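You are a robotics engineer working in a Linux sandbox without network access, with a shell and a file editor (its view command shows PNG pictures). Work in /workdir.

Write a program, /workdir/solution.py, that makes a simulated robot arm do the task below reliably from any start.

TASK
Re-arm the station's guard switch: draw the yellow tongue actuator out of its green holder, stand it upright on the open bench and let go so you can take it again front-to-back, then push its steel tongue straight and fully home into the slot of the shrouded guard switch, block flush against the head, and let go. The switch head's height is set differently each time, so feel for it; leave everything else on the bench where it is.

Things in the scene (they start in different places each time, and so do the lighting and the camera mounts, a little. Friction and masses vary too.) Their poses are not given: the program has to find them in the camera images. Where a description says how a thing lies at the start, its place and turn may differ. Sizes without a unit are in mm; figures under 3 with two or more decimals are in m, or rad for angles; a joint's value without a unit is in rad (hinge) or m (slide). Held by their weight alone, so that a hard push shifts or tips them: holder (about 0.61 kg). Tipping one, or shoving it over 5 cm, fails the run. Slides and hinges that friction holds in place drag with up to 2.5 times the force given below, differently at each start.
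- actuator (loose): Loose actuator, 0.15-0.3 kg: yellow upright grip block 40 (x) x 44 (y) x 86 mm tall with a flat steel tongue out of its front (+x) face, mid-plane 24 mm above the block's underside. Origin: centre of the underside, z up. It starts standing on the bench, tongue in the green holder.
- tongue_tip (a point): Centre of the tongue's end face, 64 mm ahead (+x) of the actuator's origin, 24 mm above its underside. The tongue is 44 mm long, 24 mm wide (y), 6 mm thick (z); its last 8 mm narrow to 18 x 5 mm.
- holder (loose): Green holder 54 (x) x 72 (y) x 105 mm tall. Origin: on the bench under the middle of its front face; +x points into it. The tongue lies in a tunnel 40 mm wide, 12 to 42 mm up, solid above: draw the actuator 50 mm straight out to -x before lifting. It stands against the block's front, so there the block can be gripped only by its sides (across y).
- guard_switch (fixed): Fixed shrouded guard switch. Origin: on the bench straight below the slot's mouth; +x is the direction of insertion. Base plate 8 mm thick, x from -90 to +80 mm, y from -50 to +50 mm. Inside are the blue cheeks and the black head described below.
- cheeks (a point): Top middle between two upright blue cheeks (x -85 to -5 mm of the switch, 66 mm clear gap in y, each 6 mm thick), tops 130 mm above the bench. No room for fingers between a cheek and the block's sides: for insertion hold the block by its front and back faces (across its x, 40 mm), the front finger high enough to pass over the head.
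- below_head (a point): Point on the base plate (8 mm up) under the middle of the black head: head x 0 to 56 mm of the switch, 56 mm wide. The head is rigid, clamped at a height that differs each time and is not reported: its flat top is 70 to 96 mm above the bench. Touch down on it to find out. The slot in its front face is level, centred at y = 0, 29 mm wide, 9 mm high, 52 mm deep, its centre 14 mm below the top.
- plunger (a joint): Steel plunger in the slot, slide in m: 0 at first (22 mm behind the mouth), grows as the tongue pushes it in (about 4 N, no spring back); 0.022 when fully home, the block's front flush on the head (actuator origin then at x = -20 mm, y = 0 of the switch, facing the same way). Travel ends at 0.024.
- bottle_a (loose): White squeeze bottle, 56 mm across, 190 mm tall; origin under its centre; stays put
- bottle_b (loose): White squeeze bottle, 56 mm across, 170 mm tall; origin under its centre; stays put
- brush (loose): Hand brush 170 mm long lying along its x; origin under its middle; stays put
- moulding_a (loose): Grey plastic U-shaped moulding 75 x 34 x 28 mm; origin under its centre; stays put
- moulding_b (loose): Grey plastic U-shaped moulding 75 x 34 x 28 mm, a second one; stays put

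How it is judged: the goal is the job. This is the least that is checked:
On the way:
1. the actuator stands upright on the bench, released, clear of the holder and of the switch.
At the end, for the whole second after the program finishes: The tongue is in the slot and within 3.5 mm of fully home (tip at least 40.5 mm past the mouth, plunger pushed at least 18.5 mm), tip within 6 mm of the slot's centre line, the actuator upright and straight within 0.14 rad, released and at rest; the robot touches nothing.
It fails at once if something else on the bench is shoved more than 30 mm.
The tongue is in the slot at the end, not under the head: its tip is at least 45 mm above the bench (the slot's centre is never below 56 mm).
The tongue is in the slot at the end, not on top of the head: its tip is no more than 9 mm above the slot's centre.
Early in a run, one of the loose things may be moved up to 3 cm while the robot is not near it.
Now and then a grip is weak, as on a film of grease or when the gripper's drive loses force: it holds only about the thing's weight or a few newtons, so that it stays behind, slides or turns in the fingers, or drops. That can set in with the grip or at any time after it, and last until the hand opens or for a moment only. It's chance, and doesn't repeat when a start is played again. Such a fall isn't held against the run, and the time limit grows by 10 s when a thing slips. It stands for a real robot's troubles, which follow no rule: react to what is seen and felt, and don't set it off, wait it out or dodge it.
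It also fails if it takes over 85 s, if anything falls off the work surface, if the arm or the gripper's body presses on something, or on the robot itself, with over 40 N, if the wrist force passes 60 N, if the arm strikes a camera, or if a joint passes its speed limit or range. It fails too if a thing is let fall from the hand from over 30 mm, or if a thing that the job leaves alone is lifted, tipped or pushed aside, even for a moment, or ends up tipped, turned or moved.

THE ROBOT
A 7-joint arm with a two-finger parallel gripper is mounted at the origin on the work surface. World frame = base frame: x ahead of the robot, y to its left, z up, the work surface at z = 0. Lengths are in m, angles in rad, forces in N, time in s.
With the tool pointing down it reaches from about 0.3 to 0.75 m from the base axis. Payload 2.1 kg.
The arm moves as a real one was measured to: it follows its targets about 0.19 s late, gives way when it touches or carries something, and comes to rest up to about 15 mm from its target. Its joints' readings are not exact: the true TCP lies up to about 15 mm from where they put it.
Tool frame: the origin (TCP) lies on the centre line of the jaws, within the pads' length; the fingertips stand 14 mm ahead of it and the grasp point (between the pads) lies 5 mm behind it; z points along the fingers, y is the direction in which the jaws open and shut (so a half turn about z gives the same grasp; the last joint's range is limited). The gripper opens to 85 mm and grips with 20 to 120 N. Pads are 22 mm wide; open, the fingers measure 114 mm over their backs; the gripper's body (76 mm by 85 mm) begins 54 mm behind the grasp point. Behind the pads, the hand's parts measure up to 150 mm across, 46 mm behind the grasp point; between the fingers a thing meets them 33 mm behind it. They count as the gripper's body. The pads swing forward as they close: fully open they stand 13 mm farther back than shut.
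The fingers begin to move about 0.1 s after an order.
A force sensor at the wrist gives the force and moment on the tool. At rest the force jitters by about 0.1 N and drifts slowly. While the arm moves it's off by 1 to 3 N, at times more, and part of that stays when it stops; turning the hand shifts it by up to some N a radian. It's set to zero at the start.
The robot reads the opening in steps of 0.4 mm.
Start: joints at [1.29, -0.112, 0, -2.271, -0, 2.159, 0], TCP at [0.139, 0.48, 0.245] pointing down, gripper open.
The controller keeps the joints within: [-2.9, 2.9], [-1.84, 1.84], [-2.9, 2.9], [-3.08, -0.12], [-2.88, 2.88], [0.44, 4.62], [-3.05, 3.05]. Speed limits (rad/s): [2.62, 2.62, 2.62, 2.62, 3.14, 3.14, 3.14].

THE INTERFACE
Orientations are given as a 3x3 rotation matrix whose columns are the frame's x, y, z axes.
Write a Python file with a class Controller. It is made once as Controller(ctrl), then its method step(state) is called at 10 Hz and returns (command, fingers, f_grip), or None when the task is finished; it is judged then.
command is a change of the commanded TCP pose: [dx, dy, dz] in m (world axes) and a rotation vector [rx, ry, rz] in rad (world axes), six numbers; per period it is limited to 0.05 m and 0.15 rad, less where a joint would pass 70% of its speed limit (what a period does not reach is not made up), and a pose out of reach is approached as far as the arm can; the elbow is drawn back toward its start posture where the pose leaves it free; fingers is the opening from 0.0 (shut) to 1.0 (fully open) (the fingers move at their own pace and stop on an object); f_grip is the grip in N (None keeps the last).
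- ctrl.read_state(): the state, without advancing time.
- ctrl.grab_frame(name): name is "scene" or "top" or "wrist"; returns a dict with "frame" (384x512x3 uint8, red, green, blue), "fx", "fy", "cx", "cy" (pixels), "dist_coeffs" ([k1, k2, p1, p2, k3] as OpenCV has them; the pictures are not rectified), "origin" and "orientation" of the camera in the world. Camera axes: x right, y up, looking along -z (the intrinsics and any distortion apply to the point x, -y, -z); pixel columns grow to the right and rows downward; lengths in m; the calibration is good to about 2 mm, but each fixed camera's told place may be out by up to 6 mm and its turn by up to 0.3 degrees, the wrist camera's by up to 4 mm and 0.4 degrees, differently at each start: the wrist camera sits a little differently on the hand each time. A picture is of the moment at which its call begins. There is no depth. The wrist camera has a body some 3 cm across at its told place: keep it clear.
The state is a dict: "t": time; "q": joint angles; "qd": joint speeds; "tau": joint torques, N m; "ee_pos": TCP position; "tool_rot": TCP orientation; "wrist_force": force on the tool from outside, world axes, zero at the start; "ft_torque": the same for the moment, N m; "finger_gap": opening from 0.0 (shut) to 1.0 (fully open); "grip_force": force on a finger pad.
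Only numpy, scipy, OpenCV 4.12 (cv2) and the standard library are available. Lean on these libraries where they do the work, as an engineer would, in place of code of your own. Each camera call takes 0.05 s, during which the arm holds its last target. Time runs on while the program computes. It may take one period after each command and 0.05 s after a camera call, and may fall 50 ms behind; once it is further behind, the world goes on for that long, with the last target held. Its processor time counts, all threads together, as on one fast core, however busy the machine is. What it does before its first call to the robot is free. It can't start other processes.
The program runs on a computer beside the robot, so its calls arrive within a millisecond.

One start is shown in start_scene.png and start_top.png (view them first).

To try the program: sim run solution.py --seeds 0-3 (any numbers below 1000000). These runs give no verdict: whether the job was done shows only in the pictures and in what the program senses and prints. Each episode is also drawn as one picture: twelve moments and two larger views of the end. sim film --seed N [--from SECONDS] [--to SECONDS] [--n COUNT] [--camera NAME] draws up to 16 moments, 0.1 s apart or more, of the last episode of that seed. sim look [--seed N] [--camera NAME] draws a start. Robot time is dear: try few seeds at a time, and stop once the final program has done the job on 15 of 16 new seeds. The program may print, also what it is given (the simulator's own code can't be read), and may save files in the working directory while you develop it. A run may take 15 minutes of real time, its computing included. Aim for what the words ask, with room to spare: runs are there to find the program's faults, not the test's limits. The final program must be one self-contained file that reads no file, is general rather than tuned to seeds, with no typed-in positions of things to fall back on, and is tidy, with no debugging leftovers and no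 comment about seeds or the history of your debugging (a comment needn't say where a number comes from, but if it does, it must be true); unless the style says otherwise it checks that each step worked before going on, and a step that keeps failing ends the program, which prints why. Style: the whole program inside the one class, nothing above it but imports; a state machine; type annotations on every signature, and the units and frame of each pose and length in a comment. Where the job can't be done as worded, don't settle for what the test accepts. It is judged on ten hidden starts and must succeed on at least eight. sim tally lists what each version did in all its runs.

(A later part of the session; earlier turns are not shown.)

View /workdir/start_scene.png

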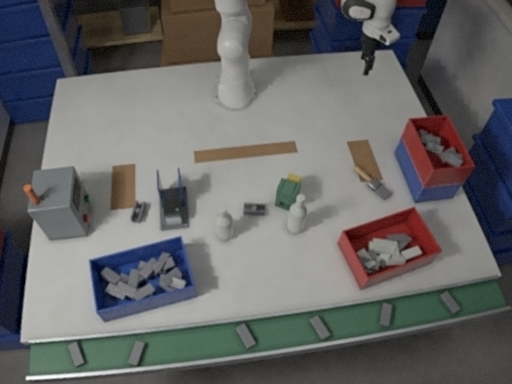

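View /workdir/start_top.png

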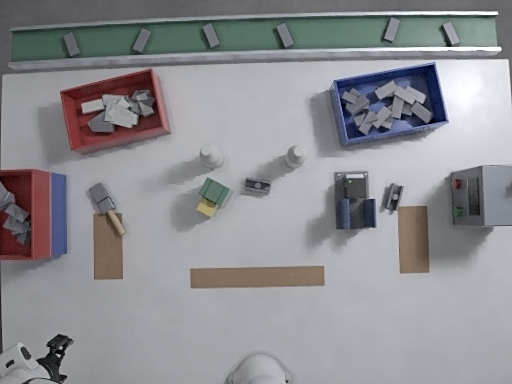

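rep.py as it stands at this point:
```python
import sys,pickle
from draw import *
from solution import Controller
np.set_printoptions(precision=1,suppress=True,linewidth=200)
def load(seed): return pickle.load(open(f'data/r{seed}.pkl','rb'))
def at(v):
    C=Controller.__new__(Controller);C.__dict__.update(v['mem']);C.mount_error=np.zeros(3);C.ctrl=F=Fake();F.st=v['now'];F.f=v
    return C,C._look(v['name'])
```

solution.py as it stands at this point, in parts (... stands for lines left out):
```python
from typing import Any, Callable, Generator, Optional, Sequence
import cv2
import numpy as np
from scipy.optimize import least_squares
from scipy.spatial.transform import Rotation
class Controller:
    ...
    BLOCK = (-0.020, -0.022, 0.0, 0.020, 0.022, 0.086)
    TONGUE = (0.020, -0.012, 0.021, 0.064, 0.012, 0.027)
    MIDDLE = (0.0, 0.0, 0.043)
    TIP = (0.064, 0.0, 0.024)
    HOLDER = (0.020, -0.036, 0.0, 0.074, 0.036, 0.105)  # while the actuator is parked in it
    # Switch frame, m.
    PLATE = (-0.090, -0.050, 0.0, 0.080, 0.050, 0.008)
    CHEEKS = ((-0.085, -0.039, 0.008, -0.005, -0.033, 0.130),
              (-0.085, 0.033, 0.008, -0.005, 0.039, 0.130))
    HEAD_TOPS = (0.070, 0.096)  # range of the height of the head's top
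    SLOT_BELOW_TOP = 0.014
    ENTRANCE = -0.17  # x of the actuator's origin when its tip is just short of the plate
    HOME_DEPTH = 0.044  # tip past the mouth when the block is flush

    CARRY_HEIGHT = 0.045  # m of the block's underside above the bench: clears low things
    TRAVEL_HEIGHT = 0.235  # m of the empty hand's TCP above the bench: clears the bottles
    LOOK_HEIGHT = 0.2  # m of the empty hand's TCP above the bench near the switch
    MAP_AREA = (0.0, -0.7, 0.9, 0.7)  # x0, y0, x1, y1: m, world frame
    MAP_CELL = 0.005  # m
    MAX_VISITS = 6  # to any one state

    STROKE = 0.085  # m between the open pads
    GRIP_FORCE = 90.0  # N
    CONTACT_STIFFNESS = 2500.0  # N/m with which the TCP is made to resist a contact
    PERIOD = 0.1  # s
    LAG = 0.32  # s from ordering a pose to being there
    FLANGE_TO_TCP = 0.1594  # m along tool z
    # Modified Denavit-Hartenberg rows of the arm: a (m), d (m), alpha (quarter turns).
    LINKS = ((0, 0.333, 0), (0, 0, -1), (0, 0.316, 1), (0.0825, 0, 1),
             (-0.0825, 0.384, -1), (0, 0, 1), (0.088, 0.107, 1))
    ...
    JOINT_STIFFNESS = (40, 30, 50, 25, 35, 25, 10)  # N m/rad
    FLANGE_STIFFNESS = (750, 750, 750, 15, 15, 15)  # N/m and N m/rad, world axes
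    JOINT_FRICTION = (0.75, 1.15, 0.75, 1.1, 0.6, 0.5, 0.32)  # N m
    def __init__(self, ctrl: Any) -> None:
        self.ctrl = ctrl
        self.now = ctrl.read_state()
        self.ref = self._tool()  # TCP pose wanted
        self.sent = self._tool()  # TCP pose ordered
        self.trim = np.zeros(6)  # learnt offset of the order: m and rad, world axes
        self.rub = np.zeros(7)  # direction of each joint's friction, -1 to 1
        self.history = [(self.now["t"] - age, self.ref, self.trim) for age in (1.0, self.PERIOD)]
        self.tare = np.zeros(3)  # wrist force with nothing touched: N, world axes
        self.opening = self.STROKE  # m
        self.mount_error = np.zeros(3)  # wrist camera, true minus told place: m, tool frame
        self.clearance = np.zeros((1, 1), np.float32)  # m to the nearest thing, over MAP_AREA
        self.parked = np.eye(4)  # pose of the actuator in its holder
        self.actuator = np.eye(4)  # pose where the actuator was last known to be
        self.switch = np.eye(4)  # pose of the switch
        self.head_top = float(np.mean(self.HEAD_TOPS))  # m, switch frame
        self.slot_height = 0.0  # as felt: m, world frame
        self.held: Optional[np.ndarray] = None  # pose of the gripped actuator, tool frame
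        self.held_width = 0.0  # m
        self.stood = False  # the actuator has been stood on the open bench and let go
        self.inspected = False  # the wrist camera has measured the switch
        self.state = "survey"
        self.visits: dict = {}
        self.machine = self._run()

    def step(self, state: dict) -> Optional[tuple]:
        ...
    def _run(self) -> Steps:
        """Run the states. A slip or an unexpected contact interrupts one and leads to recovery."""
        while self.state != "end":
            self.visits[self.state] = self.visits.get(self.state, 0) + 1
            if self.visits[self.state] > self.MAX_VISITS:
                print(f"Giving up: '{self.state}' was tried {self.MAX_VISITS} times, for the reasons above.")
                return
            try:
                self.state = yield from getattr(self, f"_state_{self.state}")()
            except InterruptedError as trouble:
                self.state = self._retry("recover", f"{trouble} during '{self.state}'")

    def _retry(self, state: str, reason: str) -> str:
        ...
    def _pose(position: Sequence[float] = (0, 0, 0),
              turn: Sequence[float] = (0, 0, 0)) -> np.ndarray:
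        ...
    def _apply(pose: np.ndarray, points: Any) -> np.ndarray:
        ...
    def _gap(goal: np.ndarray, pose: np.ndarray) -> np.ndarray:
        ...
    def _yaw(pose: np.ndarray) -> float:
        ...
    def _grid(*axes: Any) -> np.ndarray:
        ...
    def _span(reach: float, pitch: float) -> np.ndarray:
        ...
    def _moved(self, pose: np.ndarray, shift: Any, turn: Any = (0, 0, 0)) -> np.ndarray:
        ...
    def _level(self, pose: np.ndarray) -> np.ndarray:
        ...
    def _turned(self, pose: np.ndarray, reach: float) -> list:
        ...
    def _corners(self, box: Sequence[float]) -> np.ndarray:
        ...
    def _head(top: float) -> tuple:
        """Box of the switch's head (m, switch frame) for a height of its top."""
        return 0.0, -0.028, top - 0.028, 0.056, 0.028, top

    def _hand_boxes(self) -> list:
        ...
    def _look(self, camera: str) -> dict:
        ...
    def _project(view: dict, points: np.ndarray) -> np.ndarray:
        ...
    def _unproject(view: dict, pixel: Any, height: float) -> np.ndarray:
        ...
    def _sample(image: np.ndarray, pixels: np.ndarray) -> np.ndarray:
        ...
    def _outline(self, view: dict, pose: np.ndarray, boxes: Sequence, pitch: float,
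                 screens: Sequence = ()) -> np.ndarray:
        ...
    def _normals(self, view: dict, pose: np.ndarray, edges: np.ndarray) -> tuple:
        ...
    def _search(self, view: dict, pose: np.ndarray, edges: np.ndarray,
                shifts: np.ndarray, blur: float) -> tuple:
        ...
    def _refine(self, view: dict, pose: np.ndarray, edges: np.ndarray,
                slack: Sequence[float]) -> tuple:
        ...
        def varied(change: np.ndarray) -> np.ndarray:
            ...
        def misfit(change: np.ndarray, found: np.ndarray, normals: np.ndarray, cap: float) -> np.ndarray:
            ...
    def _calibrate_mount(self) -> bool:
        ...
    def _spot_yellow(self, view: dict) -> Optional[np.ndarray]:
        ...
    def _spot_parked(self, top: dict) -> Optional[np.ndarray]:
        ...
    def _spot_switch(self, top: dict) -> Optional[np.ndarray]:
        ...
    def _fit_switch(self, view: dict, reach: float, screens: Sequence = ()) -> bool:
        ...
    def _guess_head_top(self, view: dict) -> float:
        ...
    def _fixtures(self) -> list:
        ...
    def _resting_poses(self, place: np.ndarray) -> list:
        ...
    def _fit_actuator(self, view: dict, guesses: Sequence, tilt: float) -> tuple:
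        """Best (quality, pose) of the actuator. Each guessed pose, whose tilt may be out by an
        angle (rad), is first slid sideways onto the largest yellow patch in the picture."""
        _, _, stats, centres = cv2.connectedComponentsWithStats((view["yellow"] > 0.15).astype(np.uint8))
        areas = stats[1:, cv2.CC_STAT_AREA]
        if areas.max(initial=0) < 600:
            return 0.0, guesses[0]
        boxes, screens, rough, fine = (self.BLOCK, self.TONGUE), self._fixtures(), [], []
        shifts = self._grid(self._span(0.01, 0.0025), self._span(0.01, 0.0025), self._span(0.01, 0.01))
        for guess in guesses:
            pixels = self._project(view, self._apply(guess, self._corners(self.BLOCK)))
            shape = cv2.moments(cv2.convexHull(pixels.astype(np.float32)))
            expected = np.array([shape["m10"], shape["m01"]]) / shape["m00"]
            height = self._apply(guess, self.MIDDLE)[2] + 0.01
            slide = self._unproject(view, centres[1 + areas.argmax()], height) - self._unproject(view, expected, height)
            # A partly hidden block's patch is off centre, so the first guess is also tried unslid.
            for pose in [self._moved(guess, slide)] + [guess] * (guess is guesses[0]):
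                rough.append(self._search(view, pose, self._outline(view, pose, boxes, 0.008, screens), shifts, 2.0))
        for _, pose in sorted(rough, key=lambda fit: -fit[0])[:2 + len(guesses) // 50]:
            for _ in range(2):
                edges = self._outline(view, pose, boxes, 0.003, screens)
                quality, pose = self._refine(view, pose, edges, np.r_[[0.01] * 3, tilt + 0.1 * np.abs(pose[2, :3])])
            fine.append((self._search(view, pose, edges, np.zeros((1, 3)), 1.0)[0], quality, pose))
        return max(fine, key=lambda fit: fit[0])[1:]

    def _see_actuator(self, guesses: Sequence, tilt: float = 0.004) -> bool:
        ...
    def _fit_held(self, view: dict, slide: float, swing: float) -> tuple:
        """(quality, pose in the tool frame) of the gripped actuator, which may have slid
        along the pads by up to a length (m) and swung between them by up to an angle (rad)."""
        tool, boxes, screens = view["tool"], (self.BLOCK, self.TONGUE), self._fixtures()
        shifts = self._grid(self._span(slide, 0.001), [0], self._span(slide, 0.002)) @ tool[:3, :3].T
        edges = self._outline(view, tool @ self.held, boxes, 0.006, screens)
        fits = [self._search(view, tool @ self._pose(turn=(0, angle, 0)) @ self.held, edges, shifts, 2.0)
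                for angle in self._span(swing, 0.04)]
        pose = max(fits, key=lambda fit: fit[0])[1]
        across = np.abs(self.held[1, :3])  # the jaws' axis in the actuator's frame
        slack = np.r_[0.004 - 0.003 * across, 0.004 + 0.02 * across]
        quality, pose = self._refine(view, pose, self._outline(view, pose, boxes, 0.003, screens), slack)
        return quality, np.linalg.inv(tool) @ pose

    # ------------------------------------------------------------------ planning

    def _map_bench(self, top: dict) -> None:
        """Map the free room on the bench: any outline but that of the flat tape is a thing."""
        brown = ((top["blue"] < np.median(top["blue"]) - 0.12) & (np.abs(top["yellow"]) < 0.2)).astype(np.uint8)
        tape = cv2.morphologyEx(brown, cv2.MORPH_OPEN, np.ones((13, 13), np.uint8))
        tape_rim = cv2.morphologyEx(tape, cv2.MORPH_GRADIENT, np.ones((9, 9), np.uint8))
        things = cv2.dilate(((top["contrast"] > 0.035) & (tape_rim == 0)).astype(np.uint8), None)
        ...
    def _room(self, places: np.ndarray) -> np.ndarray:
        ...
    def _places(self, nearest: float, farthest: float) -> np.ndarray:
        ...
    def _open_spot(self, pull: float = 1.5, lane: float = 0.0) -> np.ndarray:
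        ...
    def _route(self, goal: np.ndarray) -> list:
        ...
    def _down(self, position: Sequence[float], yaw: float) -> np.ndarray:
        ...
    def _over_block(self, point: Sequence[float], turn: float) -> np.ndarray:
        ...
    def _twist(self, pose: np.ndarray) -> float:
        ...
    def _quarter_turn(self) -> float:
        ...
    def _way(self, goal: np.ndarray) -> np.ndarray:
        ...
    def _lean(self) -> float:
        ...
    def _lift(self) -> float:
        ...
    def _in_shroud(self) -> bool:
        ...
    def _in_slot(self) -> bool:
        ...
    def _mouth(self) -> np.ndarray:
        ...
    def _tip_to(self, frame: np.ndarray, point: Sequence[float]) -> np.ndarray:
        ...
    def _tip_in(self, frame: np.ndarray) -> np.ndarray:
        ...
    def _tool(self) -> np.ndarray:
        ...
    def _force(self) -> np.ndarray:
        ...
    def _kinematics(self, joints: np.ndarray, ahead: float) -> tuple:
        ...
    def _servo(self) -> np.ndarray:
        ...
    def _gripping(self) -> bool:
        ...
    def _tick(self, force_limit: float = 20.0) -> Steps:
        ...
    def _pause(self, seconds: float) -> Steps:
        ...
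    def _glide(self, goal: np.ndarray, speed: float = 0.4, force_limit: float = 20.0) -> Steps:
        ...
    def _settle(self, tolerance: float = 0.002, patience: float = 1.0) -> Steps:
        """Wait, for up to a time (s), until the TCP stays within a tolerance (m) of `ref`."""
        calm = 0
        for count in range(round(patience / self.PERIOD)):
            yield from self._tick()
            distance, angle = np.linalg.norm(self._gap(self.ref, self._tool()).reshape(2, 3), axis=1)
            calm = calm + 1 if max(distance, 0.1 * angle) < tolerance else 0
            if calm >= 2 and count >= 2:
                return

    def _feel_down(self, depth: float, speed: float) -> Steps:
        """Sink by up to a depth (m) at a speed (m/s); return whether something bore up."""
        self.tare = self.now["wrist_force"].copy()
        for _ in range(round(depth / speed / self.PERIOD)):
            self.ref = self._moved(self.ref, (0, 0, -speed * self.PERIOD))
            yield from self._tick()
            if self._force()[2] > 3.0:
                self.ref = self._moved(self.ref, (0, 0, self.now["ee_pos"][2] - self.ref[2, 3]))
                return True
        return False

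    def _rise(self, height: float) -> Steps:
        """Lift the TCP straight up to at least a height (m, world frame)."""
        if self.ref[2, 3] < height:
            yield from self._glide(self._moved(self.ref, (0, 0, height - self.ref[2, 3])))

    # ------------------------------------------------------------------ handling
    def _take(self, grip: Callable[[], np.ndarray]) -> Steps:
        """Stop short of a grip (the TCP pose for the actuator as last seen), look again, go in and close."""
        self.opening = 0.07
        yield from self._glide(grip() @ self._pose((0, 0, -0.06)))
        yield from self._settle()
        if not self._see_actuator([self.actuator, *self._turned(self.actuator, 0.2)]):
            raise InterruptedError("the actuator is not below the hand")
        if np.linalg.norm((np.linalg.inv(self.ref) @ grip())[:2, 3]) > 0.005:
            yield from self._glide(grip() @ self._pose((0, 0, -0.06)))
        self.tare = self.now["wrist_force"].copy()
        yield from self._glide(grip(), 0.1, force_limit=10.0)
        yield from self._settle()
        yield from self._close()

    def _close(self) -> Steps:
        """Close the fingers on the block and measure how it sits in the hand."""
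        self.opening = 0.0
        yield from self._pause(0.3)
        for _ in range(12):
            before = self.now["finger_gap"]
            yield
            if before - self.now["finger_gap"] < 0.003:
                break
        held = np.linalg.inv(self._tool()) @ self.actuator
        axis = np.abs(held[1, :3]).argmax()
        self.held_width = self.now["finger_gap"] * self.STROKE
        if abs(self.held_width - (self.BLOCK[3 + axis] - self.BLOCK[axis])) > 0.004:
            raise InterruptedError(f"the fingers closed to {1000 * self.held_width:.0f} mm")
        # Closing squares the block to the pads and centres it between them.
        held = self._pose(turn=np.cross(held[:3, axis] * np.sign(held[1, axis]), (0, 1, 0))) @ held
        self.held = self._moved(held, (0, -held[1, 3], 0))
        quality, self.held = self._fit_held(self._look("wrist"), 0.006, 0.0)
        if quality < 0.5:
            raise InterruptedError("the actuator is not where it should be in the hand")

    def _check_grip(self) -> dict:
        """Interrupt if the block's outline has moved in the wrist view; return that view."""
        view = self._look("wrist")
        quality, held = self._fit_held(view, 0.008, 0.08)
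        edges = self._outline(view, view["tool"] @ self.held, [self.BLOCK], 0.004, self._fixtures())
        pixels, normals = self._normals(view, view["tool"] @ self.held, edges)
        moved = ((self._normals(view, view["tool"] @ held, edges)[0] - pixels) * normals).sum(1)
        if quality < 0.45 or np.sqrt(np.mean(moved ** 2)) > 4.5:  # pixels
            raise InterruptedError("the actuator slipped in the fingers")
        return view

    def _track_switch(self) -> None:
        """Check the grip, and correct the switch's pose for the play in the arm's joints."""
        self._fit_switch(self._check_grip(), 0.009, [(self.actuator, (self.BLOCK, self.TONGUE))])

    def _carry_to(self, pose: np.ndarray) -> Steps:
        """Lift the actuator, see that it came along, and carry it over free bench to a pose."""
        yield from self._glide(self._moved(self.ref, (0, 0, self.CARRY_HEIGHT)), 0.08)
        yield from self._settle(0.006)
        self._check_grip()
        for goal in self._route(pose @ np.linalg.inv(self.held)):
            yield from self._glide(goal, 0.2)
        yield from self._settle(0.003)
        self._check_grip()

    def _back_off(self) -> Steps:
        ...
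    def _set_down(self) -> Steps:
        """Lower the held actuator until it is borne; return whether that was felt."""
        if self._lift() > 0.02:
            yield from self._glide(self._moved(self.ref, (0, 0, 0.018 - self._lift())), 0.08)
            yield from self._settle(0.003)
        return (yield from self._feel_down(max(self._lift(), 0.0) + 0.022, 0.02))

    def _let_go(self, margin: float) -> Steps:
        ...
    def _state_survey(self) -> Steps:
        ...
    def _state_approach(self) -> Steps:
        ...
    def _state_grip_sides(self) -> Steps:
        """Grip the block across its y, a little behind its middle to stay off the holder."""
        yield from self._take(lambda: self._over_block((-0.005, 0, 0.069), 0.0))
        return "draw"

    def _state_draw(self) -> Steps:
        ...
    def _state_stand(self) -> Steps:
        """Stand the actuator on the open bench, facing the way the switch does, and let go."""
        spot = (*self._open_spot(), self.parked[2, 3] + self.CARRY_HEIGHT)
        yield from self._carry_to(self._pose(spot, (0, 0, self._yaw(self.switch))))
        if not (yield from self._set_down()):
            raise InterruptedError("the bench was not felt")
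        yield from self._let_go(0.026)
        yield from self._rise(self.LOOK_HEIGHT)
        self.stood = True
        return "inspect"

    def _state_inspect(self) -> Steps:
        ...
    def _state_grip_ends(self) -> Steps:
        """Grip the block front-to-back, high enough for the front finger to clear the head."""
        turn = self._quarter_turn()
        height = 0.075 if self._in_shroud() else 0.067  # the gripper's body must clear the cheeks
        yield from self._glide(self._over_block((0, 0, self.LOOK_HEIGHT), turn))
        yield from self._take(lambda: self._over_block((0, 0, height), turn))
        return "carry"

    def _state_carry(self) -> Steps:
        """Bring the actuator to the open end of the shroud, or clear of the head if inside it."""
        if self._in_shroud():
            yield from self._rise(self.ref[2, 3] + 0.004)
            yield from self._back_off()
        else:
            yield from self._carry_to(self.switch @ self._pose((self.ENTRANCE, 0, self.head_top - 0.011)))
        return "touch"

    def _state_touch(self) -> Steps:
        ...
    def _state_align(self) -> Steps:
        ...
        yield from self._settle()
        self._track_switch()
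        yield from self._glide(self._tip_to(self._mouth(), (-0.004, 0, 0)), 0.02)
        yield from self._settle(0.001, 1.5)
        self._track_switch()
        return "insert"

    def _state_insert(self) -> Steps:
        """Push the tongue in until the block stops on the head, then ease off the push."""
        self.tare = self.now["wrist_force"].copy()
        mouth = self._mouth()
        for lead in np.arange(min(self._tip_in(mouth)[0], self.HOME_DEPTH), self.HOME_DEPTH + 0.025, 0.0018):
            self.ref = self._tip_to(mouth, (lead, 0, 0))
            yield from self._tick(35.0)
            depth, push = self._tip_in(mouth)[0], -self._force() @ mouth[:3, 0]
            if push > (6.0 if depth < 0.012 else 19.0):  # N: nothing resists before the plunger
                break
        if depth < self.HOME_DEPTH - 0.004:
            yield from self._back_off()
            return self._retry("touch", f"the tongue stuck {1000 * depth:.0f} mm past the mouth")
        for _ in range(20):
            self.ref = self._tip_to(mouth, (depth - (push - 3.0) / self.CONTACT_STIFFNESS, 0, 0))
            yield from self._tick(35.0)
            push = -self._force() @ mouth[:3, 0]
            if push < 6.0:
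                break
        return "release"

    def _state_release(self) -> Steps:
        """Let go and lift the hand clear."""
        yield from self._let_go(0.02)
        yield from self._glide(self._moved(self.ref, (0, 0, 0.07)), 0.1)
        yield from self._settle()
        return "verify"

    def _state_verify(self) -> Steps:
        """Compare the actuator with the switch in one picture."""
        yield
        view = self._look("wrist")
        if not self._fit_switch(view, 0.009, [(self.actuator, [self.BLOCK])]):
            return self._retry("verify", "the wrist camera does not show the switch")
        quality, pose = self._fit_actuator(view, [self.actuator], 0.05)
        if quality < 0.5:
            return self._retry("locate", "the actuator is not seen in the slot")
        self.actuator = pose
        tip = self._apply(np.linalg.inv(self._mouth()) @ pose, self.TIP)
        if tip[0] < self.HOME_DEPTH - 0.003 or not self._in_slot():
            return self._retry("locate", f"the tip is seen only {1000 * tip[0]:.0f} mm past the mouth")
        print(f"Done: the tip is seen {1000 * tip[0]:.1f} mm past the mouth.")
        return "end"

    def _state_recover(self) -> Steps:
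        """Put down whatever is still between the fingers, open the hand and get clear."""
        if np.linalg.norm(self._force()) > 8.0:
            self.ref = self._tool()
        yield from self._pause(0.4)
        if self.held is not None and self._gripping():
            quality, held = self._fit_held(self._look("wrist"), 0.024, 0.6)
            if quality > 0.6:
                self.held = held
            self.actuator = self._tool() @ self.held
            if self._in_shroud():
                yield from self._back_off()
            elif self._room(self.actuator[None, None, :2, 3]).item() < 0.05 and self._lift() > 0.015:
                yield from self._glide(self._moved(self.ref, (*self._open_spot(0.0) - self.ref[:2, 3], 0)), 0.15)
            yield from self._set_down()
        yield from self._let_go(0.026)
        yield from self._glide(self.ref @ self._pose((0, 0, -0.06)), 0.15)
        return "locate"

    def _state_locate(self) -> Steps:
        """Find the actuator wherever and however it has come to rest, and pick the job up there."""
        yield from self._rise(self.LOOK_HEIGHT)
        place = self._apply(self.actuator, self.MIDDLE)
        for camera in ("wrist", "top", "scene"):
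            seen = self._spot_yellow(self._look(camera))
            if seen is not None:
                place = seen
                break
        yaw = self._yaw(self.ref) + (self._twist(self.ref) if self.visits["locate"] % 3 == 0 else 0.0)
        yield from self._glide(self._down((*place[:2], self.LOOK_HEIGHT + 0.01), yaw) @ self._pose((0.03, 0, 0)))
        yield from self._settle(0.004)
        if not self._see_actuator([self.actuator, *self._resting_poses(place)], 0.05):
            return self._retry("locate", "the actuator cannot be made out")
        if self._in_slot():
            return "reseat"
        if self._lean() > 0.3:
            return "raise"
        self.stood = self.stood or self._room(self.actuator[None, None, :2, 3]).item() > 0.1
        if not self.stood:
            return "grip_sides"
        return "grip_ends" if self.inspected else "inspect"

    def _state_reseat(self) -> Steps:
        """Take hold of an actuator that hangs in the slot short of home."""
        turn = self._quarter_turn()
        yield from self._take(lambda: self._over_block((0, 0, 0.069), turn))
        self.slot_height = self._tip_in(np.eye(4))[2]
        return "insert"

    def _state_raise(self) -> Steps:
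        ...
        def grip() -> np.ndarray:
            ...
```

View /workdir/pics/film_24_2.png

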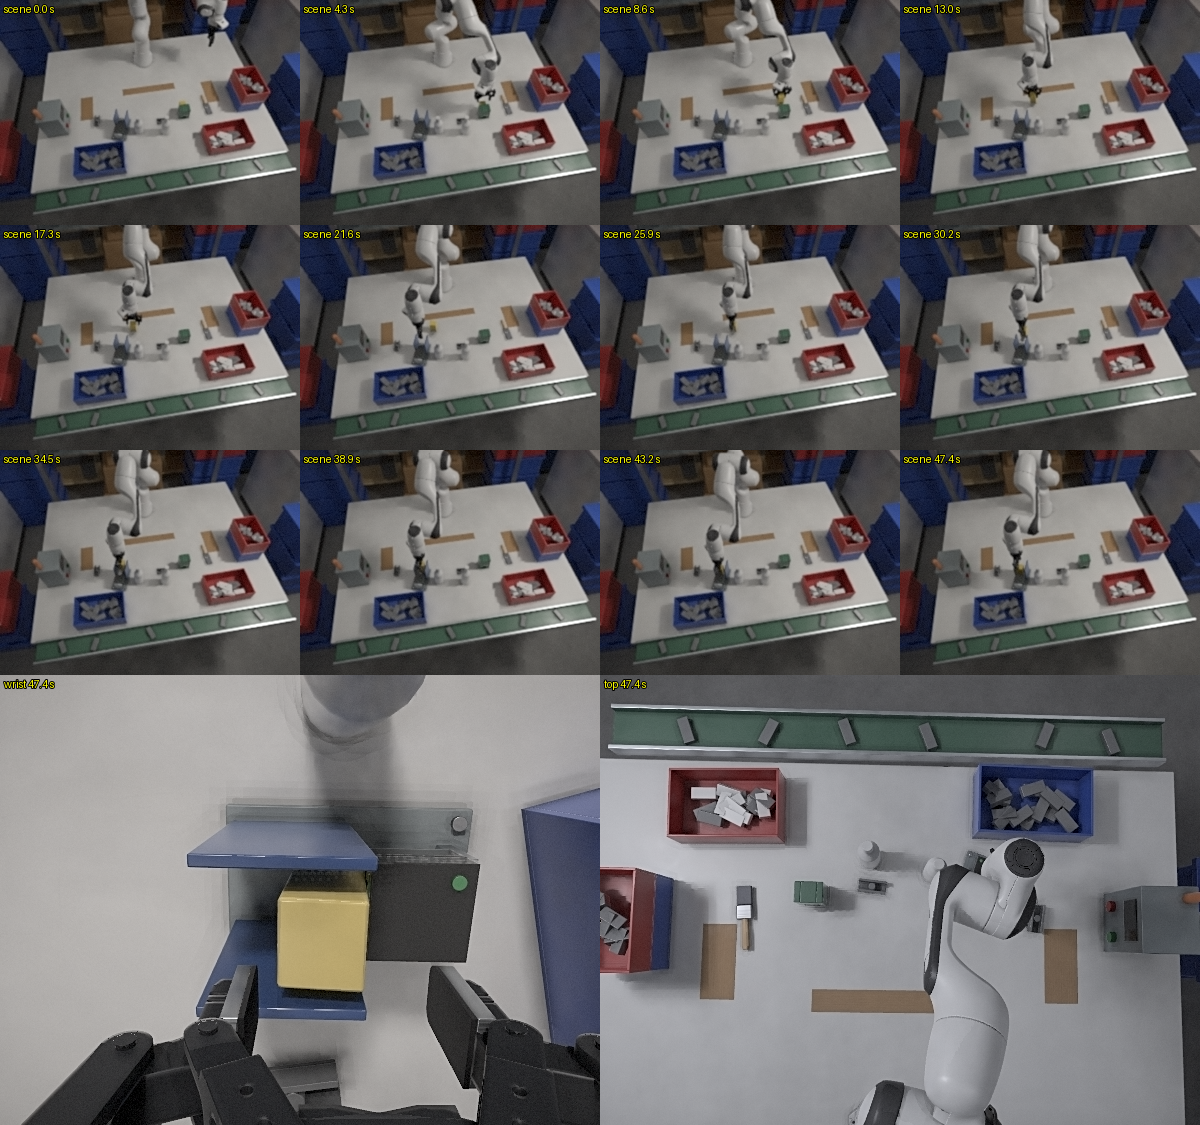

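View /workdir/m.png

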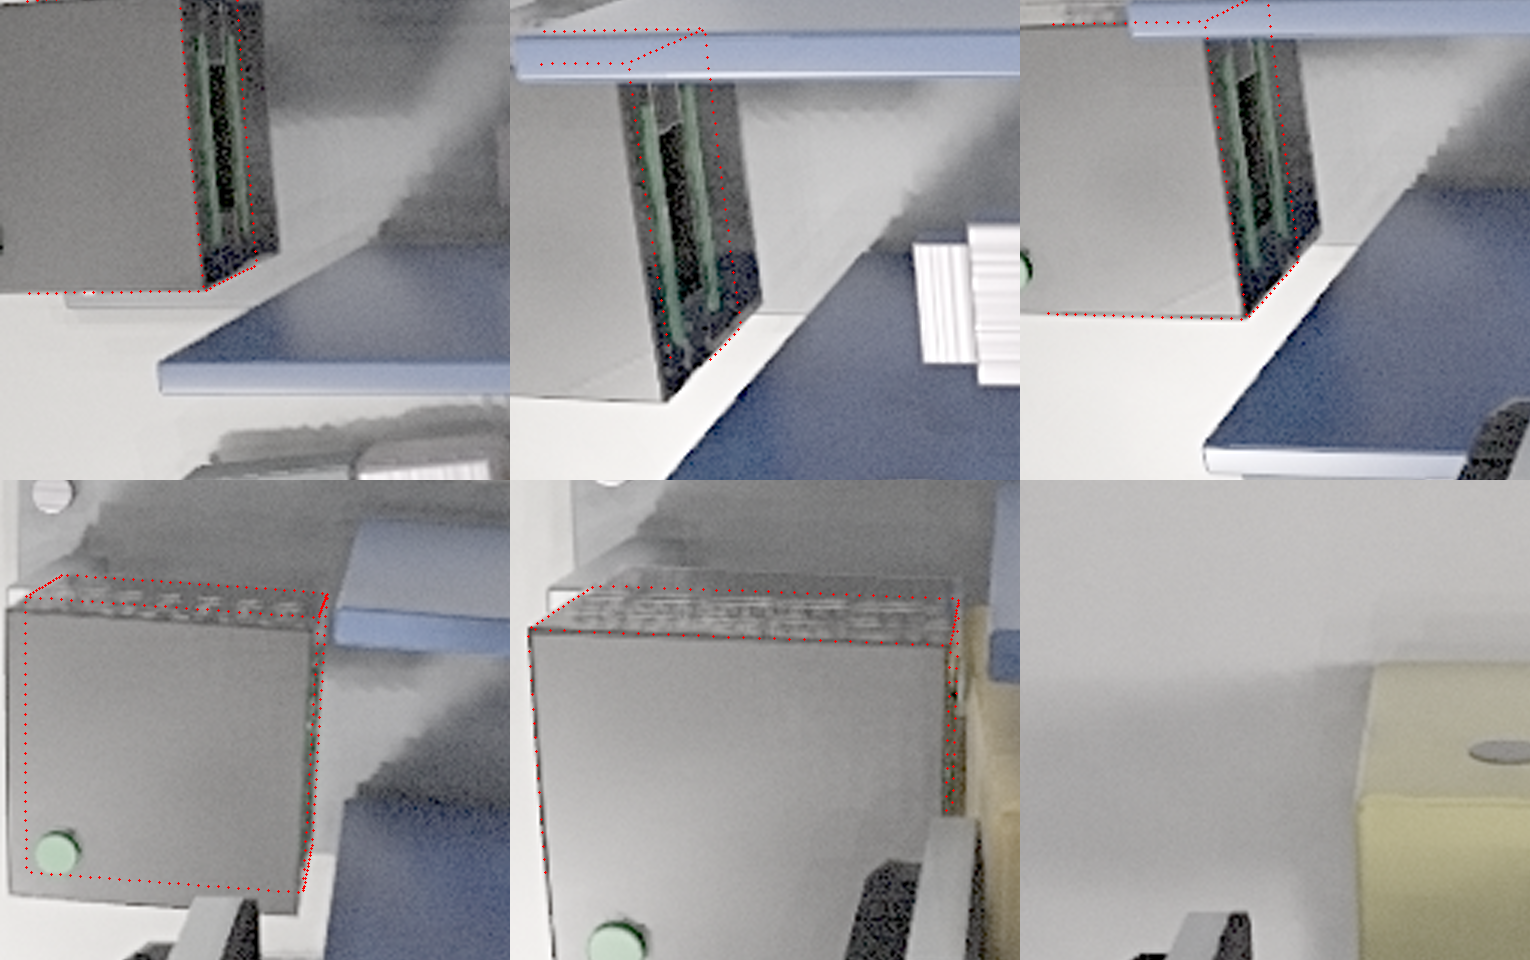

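```bash
cd /workdir; cat > ed.py <<'E'
import re
class Ed:
    def __init__(e): e.s=open('/workdir/solution.py').read()
    def sub(e,a,b):
        assert e.s.count(a)==1,(e.s.count(a),a)
        e.s=e.s.replace(a,b)
    def meth(e,name,new):
        m=re.search(r'    def %s\(.*?(?=\n    (?:def |@|# --)|\Z)'%name,e.s,re.S);assert m,name
        e.s=e.s[:m.start()]+new.strip('\n')+'\n'+e.s[m.end():]
    def save(e): open('/workdir/solution.py','w').write(e.s)
E
python3 - <<'E'
from ed import *
e=Ed()
e.sub("top - 0.028, 0.056","top - 0.042, 0.056")
e.sub("    HOME_DEPTH = 0.044  # tip past the mouth when the block is flush\n","    HOME_DEPTH = 0.044  # tip past the mouth when the block is flush\n    SAG = 0.085  # rad the released block leans back, from the tongue's play in the slot\n")
e.sub("        self.held_width = 0.0  # m\n","        self.held_width = 0.0  # m\n        self.shaken = False  # the present grip has faltered before\n")
e.sub("        self.state = \"survey\"\n","        self.state = \"survey\"\n        self.interrupted = \"\"  # the state that was last cut short\n")
e.sub('''            except InterruptedError as trouble:
''','''            except InterruptedError as trouble:
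                self.interrupted = self.state
''')
e.sub('''        for _, pose in sorted(rough, key=lambda fit: -fit[0])[:2 + len(guesses) // 50]:''','''
        def merit(fit: tuple) -> float:
            """Edge agreement, less a little for having turned since the actuator was last known."""
            return fit[0] - 0.025 * np.linalg.norm(self._gap(fit[-1], self.actuator)[3:])

        for _, pose in sorted(rough, key=merit, reverse=True)[:2 + len(guesses) // 50]:''')
e.sub("max(fine, key=lambda fit: fit[0])[1:]","max(fine, key=merit)[1:]")
e.sub("0.004 + 0.02 * across","0.004 + 0.01 * across")
e.sub('''    # ------------------------------------------------------------------ planning
''','''    def _fit_hanging(self, view: dict) -> tuple:
        """(quality, pose) of the actuator hanging by its tongue in the slot, from its top face."""
        tip = (self.HOME_DEPTH - 0.012, 0, self.head_top - self.SLOT_BELOW_TOP + 0.002)  # m, switch frame
        pose = self.switch @ self._pose(tip, (0, -self.SAG, 0)) @ self._pose(np.negative(self.TIP))
        edges = self._outline(view, pose, [self.BLOCK], 0.002, self._fixtures())
        rim = edges[edges[:, 2] == self.BLOCK[5]]
        shifts = self._grid(self._span(0.016, 0.001), self._span(0.004, 0.001), self._span(0.003, 0.003))
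        pose = self._search(view, pose, rim, shifts @ pose[:3, :3].T, 1.5)[1]
        return self._refine(view, pose, rim, (0.005, 0.003, 0.002, 0.001, 0.001, 0.03))

    # ------------------------------------------------------------------ planning
''')
e.sub('''            yield from self._tick()
            if self._force()[2] > 3.0:''','''            yield from self._tick(40.0)
            if self._force()[2] > 3.0:''')
e.sub('''    def _rise(''','''    def _ease_off(self, trim: np.ndarray) -> Steps:
        """Stay put and stop pressing, by going back to a trim (m and rad) learnt in free air."""
        self.ref, self.trim = self._tool(), trim
        self.history = [(time, self.ref, trim) for time, _, _ in self.history]
        yield from self._pause(0.4)

    def _rise(''')
e.meth('_check_grip','''
    def _check_grip(self) -> dict:
        """Interrupt if the wrist view shows that the block has moved in the hand; return that view."""
        view = self._look("wrist")
        quality, held = self._fit_held(view, 0.008, 0.12)
        middle = self._pose(self.MIDDLE)
        slide, swing = np.linalg.norm(self._gap(held @ middle, self.held @ middle).reshape(2, 3), axis=1)
        if quality < 0.5 or slide > 0.0045 or swing > 0.1:
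            raise InterruptedError("the actuator slipped in the fingers")
        return view
''')
e.sub('''        quality, self.held = self._fit_held(self._look("wrist"), 0.006, 0.0)
''','''        quality, self.held = self._fit_held(self._look("wrist"), 0.006, 0.0)
        self.shaken = False
''')
e.sub('''self._moved(self.ref, (0, 0, self.CARRY_HEIGHT)), 0.08)''','''self._moved(self.ref, (0, 0, max(self.CARRY_HEIGHT - self._lift(), 0))), 0.08)''')
e.meth('_back_off','''
    def _back_off(self, tip_x: float = -0.008) -> Steps:
        """Draw the held actuator straight back until its tip is at an x (m, switch frame)."""
        distance = self._tip_in(self.switch)[0] - tip_x
        if distance > 0:
            self.ref = self._tool()
            goal = self._moved(self.ref, self.switch[:3, :3] @ (-distance, 0, 0.001))
            yield from self._glide(goal, 0.08, force_limit=35.0)
            yield from self._settle(0.002, 2.0)
''')
e.sub("+ 0.022, 0.02))","+ 0.022, 0.016))")
e.meth('_let_go','''
    def _let_go(self) -> Steps:
        """Open the fingers well clear of the block."""
        self.held = None
        self.opening = self.GRIP_OPENING
        yield from self._pause(0.3)
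        yield from self._settle(0.003)
''')
e.s=e.s.replace("_let_go(0.026)","_let_go()")
e.sub("self.opening = 0.07\n","self.opening = self.GRIP_OPENING\n")
e.sub("    GRIP_FORCE =","    GRIP_OPENING = 0.07  # m between the pads before and after a grip\n    GRIP_FORCE =")
e.sub("(-0.005, 0, 0.069), 0.0)","(-0.006, 0, 0.067), 0.0)")
e.sub("0.075 if self._in_shroud() else 0.067","0.073 if self._in_shroud() else 0.063")
e.sub('''            yield from self._rise(self.ref[2, 3] + 0.004)
''','')
e.meth('_state_insert','''
    def _state_insert(self) -> Steps:
        """Push the tongue in until the block stops on the head, then ease off the push."""
        self.tare = self.now["wrist_force"].copy()
        mouth, free_trim = self._mouth(), self.trim
        depth = self._tip_in(mouth)[0]
        for lead in np.arange(min(depth, self.HOME_DEPTH), self.HOME_DEPTH + 0.025, 0.0018):
            self.ref = self._tip_to(mouth, (lead, 0, 0))
            yield from self._tick(35.0)
            depth, push = self._tip_in(mouth)[0], -self._force() @ mouth[:3, 0]
            if push > (6.0 if depth < 0.012 else 19.0):  # N: nothing resists before the plunger
                break
        yield from self._ease_off(free_trim + 0.15 * (self.trim - free_trim))
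        if depth < self.HOME_DEPTH - 0.003:
            yield from self._back_off()
            return self._retry("touch", f"the tongue stuck {1000 * depth:.0f} mm past the mouth")
        return "release"
''')
e.meth('_state_release','''
    def _state_release(self) -> Steps:
        """Open slowly, so that the rear finger lets the block settle, and lift the hand clear."""
        self.held = None
        for margin in np.linspace(0.002, 0.018, 9):  # m
            self.opening = self.held_width + margin
            yield
        yield from self._let_go()
        yield from self._glide(self._moved(self.ref, (0, 0, 0.075)), 0.1)
        yield from self._settle()
        return "verify"
''')
e.meth('_state_verify','''
    def _state_verify(self) -> Steps:
        """See that the actuator has stayed home, comparing it with the switch in one picture."""
        yield
        view = self._look("wrist")
        if not self._fit_switch(view, 0.009, [(self.actuator, [self.BLOCK])]):
            return self._retry("verify", "the wrist camera does not show the switch")
        quality, pose = self._fit_hanging(view)
        if quality < 0.6:
            return self._retry("locate", "the actuator is not seen in the slot")
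        self.actuator = pose
        depth = self._apply(np.linalg.inv(self.switch) @ pose, self.TIP)[0]
        if depth < self.HOME_DEPTH - 0.0035:
            return self._retry("reseat", f"the tip is seen only {1000 * depth:.1f} mm past the mouth")
        print(f"Done: the tip is seen {1000 * depth:.1f} mm past the mouth.")
        return "end"
''')
e.meth('_state_recover','''
    def _state_recover(self) -> Steps:
        """Go on if the grip faltered just once and holds well again. Otherwise put down
        whatever is still between the fingers, open the hand and get clear."""
        bumped = np.linalg.norm(self._force()) > 8.0
        if bumped:
            self.ref = self._tool()
        yield from self._pause(0.3)
        if self.held is not None and self._gripping():
            quality, held = self._fit_held(self._look("wrist"), 0.024, 0.6)
            if quality > 0.6:
                self.held = held
            self.actuator = self._tool() @ self.held
            firm = (quality > 0.6 and self.now["grip_force"] > 0.8 * self.GRIP_FORCE
                    and self._lean() < 0.08 and self.held[2, 3] < 0.078)
            resume = {"draw": "draw", "stand": "stand", "carry": "carry", "touch": "carry", "align": "carry"}
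            if firm and not bumped and not self.shaken and self.interrupted in resume:
                self.shaken = True
                return resume[self.interrupted]
            if self._in_shroud():
                yield from self._back_off(self.ENTRANCE + self.TIP[0])
            elif self._room(self.actuator[None, None, :2, 3]).item() < 0.05 and self._lift() > 0.03:
                yield from self._glide(self._moved(self.ref, (*self._open_spot(0.0) - self.ref[:2, 3], 0)), 0.15)
            if 0.15 < self._lean() < 0.7 and self._lift() > 0.015:
                yield from self._glide(self._moved(self.ref, 0, np.cross(self.actuator[:3, 2], (0, 0, 1))))
            yield from self._set_down()
        yield from self._let_go()
        yield from self._glide(self.ref @ self._pose((0, 0, -0.06)), 0.15)
        return "locate"
''')
e.sub('''            if seen is not None:
                place = seen
''','''            if seen is not None:
                place = seen if np.linalg.norm((seen - place)[:2]) > 0.04 else place
''')
e.sub("self._pose((0.03, 0, 0)))","self._pose((0.02, 0, 0)))")
e.sub('''            return "reseat"
''','''            return "verify"
''')
e.sub("(0, 0, 0.069), turn))\n        self.slot_height = self._tip_in(np.eye(4))[2]\n","(0, 0, 0.067), turn))\n        self.slot_height = self._tip_in(np.eye(4))[2]\n")
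e.save()
E
python3 - <<'E'
from rep import *
import time
for s in range(4):
    out=[]
    for i,v in enumerate(load(s)[1]):
        if v['name']!='wrist':continue
        C,w=at(v)
        if C.held is not None and v['state'] in('draw','stand','carry','touch','align'):
            q,h=C._fit_held(w,.008,.12);m=C._pose(C.MIDDLE);a,b=np.linalg.norm(C._gap(h@m,C.held@m).reshape(2,3),axis=1);out.append('%d:%.2f/%.1f/%.0f'%(i,q,a*1000,b*1000))
        if v['state']=='verify':
            C._fit_switch(w,.009,[(C.actuator,[C.BLOCK])]);q,p=C._fit_hanging(w);print(s,i,'hang',q,C._apply(np.linalg.inv(C.switch)@p,C.TIP)*1000)
        if v['state']=='locate' and v['items']:
            t=time.process_time();q,p=C._fit_actuator(w,[C.actuator,*C._resting_poses(C.actuator[:3,3])],.05);print(s,i,'loc',round(q,2),C._gap(p,C.actuator)*1000,round(time.process_time()-t,2))
    print(s,*out)
E
```

```text
0 20 loc 0.86 [ 1.3 -0.7 -3.3 26.3 -0.1  0.2] 0.82
0 27 loc 0.95 [  1.4  -0.7  -0.9  -4.2 -15.4   4.2] 0.88
0 35 hang 1.0 [41.9 -1.6 63. ]
0 5:0.89/0.7/8 6:0.87/1.2/5 7:0.94/1.3/26 11:0.91/0.1/3 12:0.96/0.4/5 13:0.90/0.3/3 14:0.91/1.1/9 15:0.85/1.1/20 16:0.83/4.0/111 17:0.95/1.1/35 23:0.82/8.6/5 30:0.83/0.3/5 31:0.82/2.3/6 32:0.84/2.1/5 33:0.87/1.2/32 34:0.78/2.7/47
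1 7 loc 0.91 [  3.4   2.6 -10.6   9.7 -78.    8.1] 0.91
1 15 loc 0.89 [  4.9   1.1  -2.3   1.7 -56.   -2.5] 0.91
1 21 loc 0.92 [  0.3   0.6  -3.6 -13.4 -15.6  15.9] 0.77
1 31 hang 0.9404761904761905 [41.8 -2.1 68.7]
1 33 loc 0.92 [ -0.3  13.6 -14.2 107.9 -57.2 -38.4] 0.7
1 41 hang 0.9642857142857143 [41.6 -0.4 68.2]
1 43 loc 0.94 [ -4.9   6.8 -10.   44.2   4.8 -26. ] 0.75
1 10:0.84/0.4/5 11:0.86/0.3/6 12:0.94/0.6/10 24:0.88/0.6/9 25:0.90/0.7/10 26:0.94/0.5/13 27:0.88/0.6/12 28:0.95/1.7/34 29:0.89/1.0/19 30:0.88/1.8/51 36:0.62/3.3/10 37:0.61/1.5/8 38:0.73/4.0/19 39:0.66/4.6/21 40:0.68/1.8/12
2 10 loc 0.94 [  3.5  -0.   -7.  -35.6 -35.1  11.3] 0.88
2 21 hang 0.9880952380952381 [41.6 -2.8 72.8]
2 5:0.89/0.1/2 6:0.87/0.6/2 7:0.94/0.5/9 14:0.89/0.4/5 15:0.83/0.3/6 16:0.87/0.6/7 17:0.85/1.4/12 18:0.82/1.0/45 19:0.95/0.5/27 20:0.92/0.3/43
3 18 hang 0.9404761904761905 [41.4 -2.4 83.1]
3 20 loc 0.84 [  1.3  11.7 -13.2  71.7 -77.6 -27.3] 0.75
3 26 loc 0.85 [  -1.4    7.9  -13.7  -14.8 -108.1   -2.2] 0.81
3 29 loc 0.76 [  27.6   -8.3    5.6 -107.6 -316.6  -41.9] 0.86
3 34 loc 0.83 [ 10.9  -0.4  -7.5  19.8 -14.9 -45.1] 0.85
3 5:0.89/0.3/4 6:0.90/0.2/4 7:0.94/0.6/5 11:0.88/0.8/3 12:0.90/1.4/5 13:0.89/0.8/9 14:0.88/0.8/9 15:0.89/0.6/6 16:0.97/0.8/14 17:0.92/0.5/7 23:0.53/8.5/62
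```

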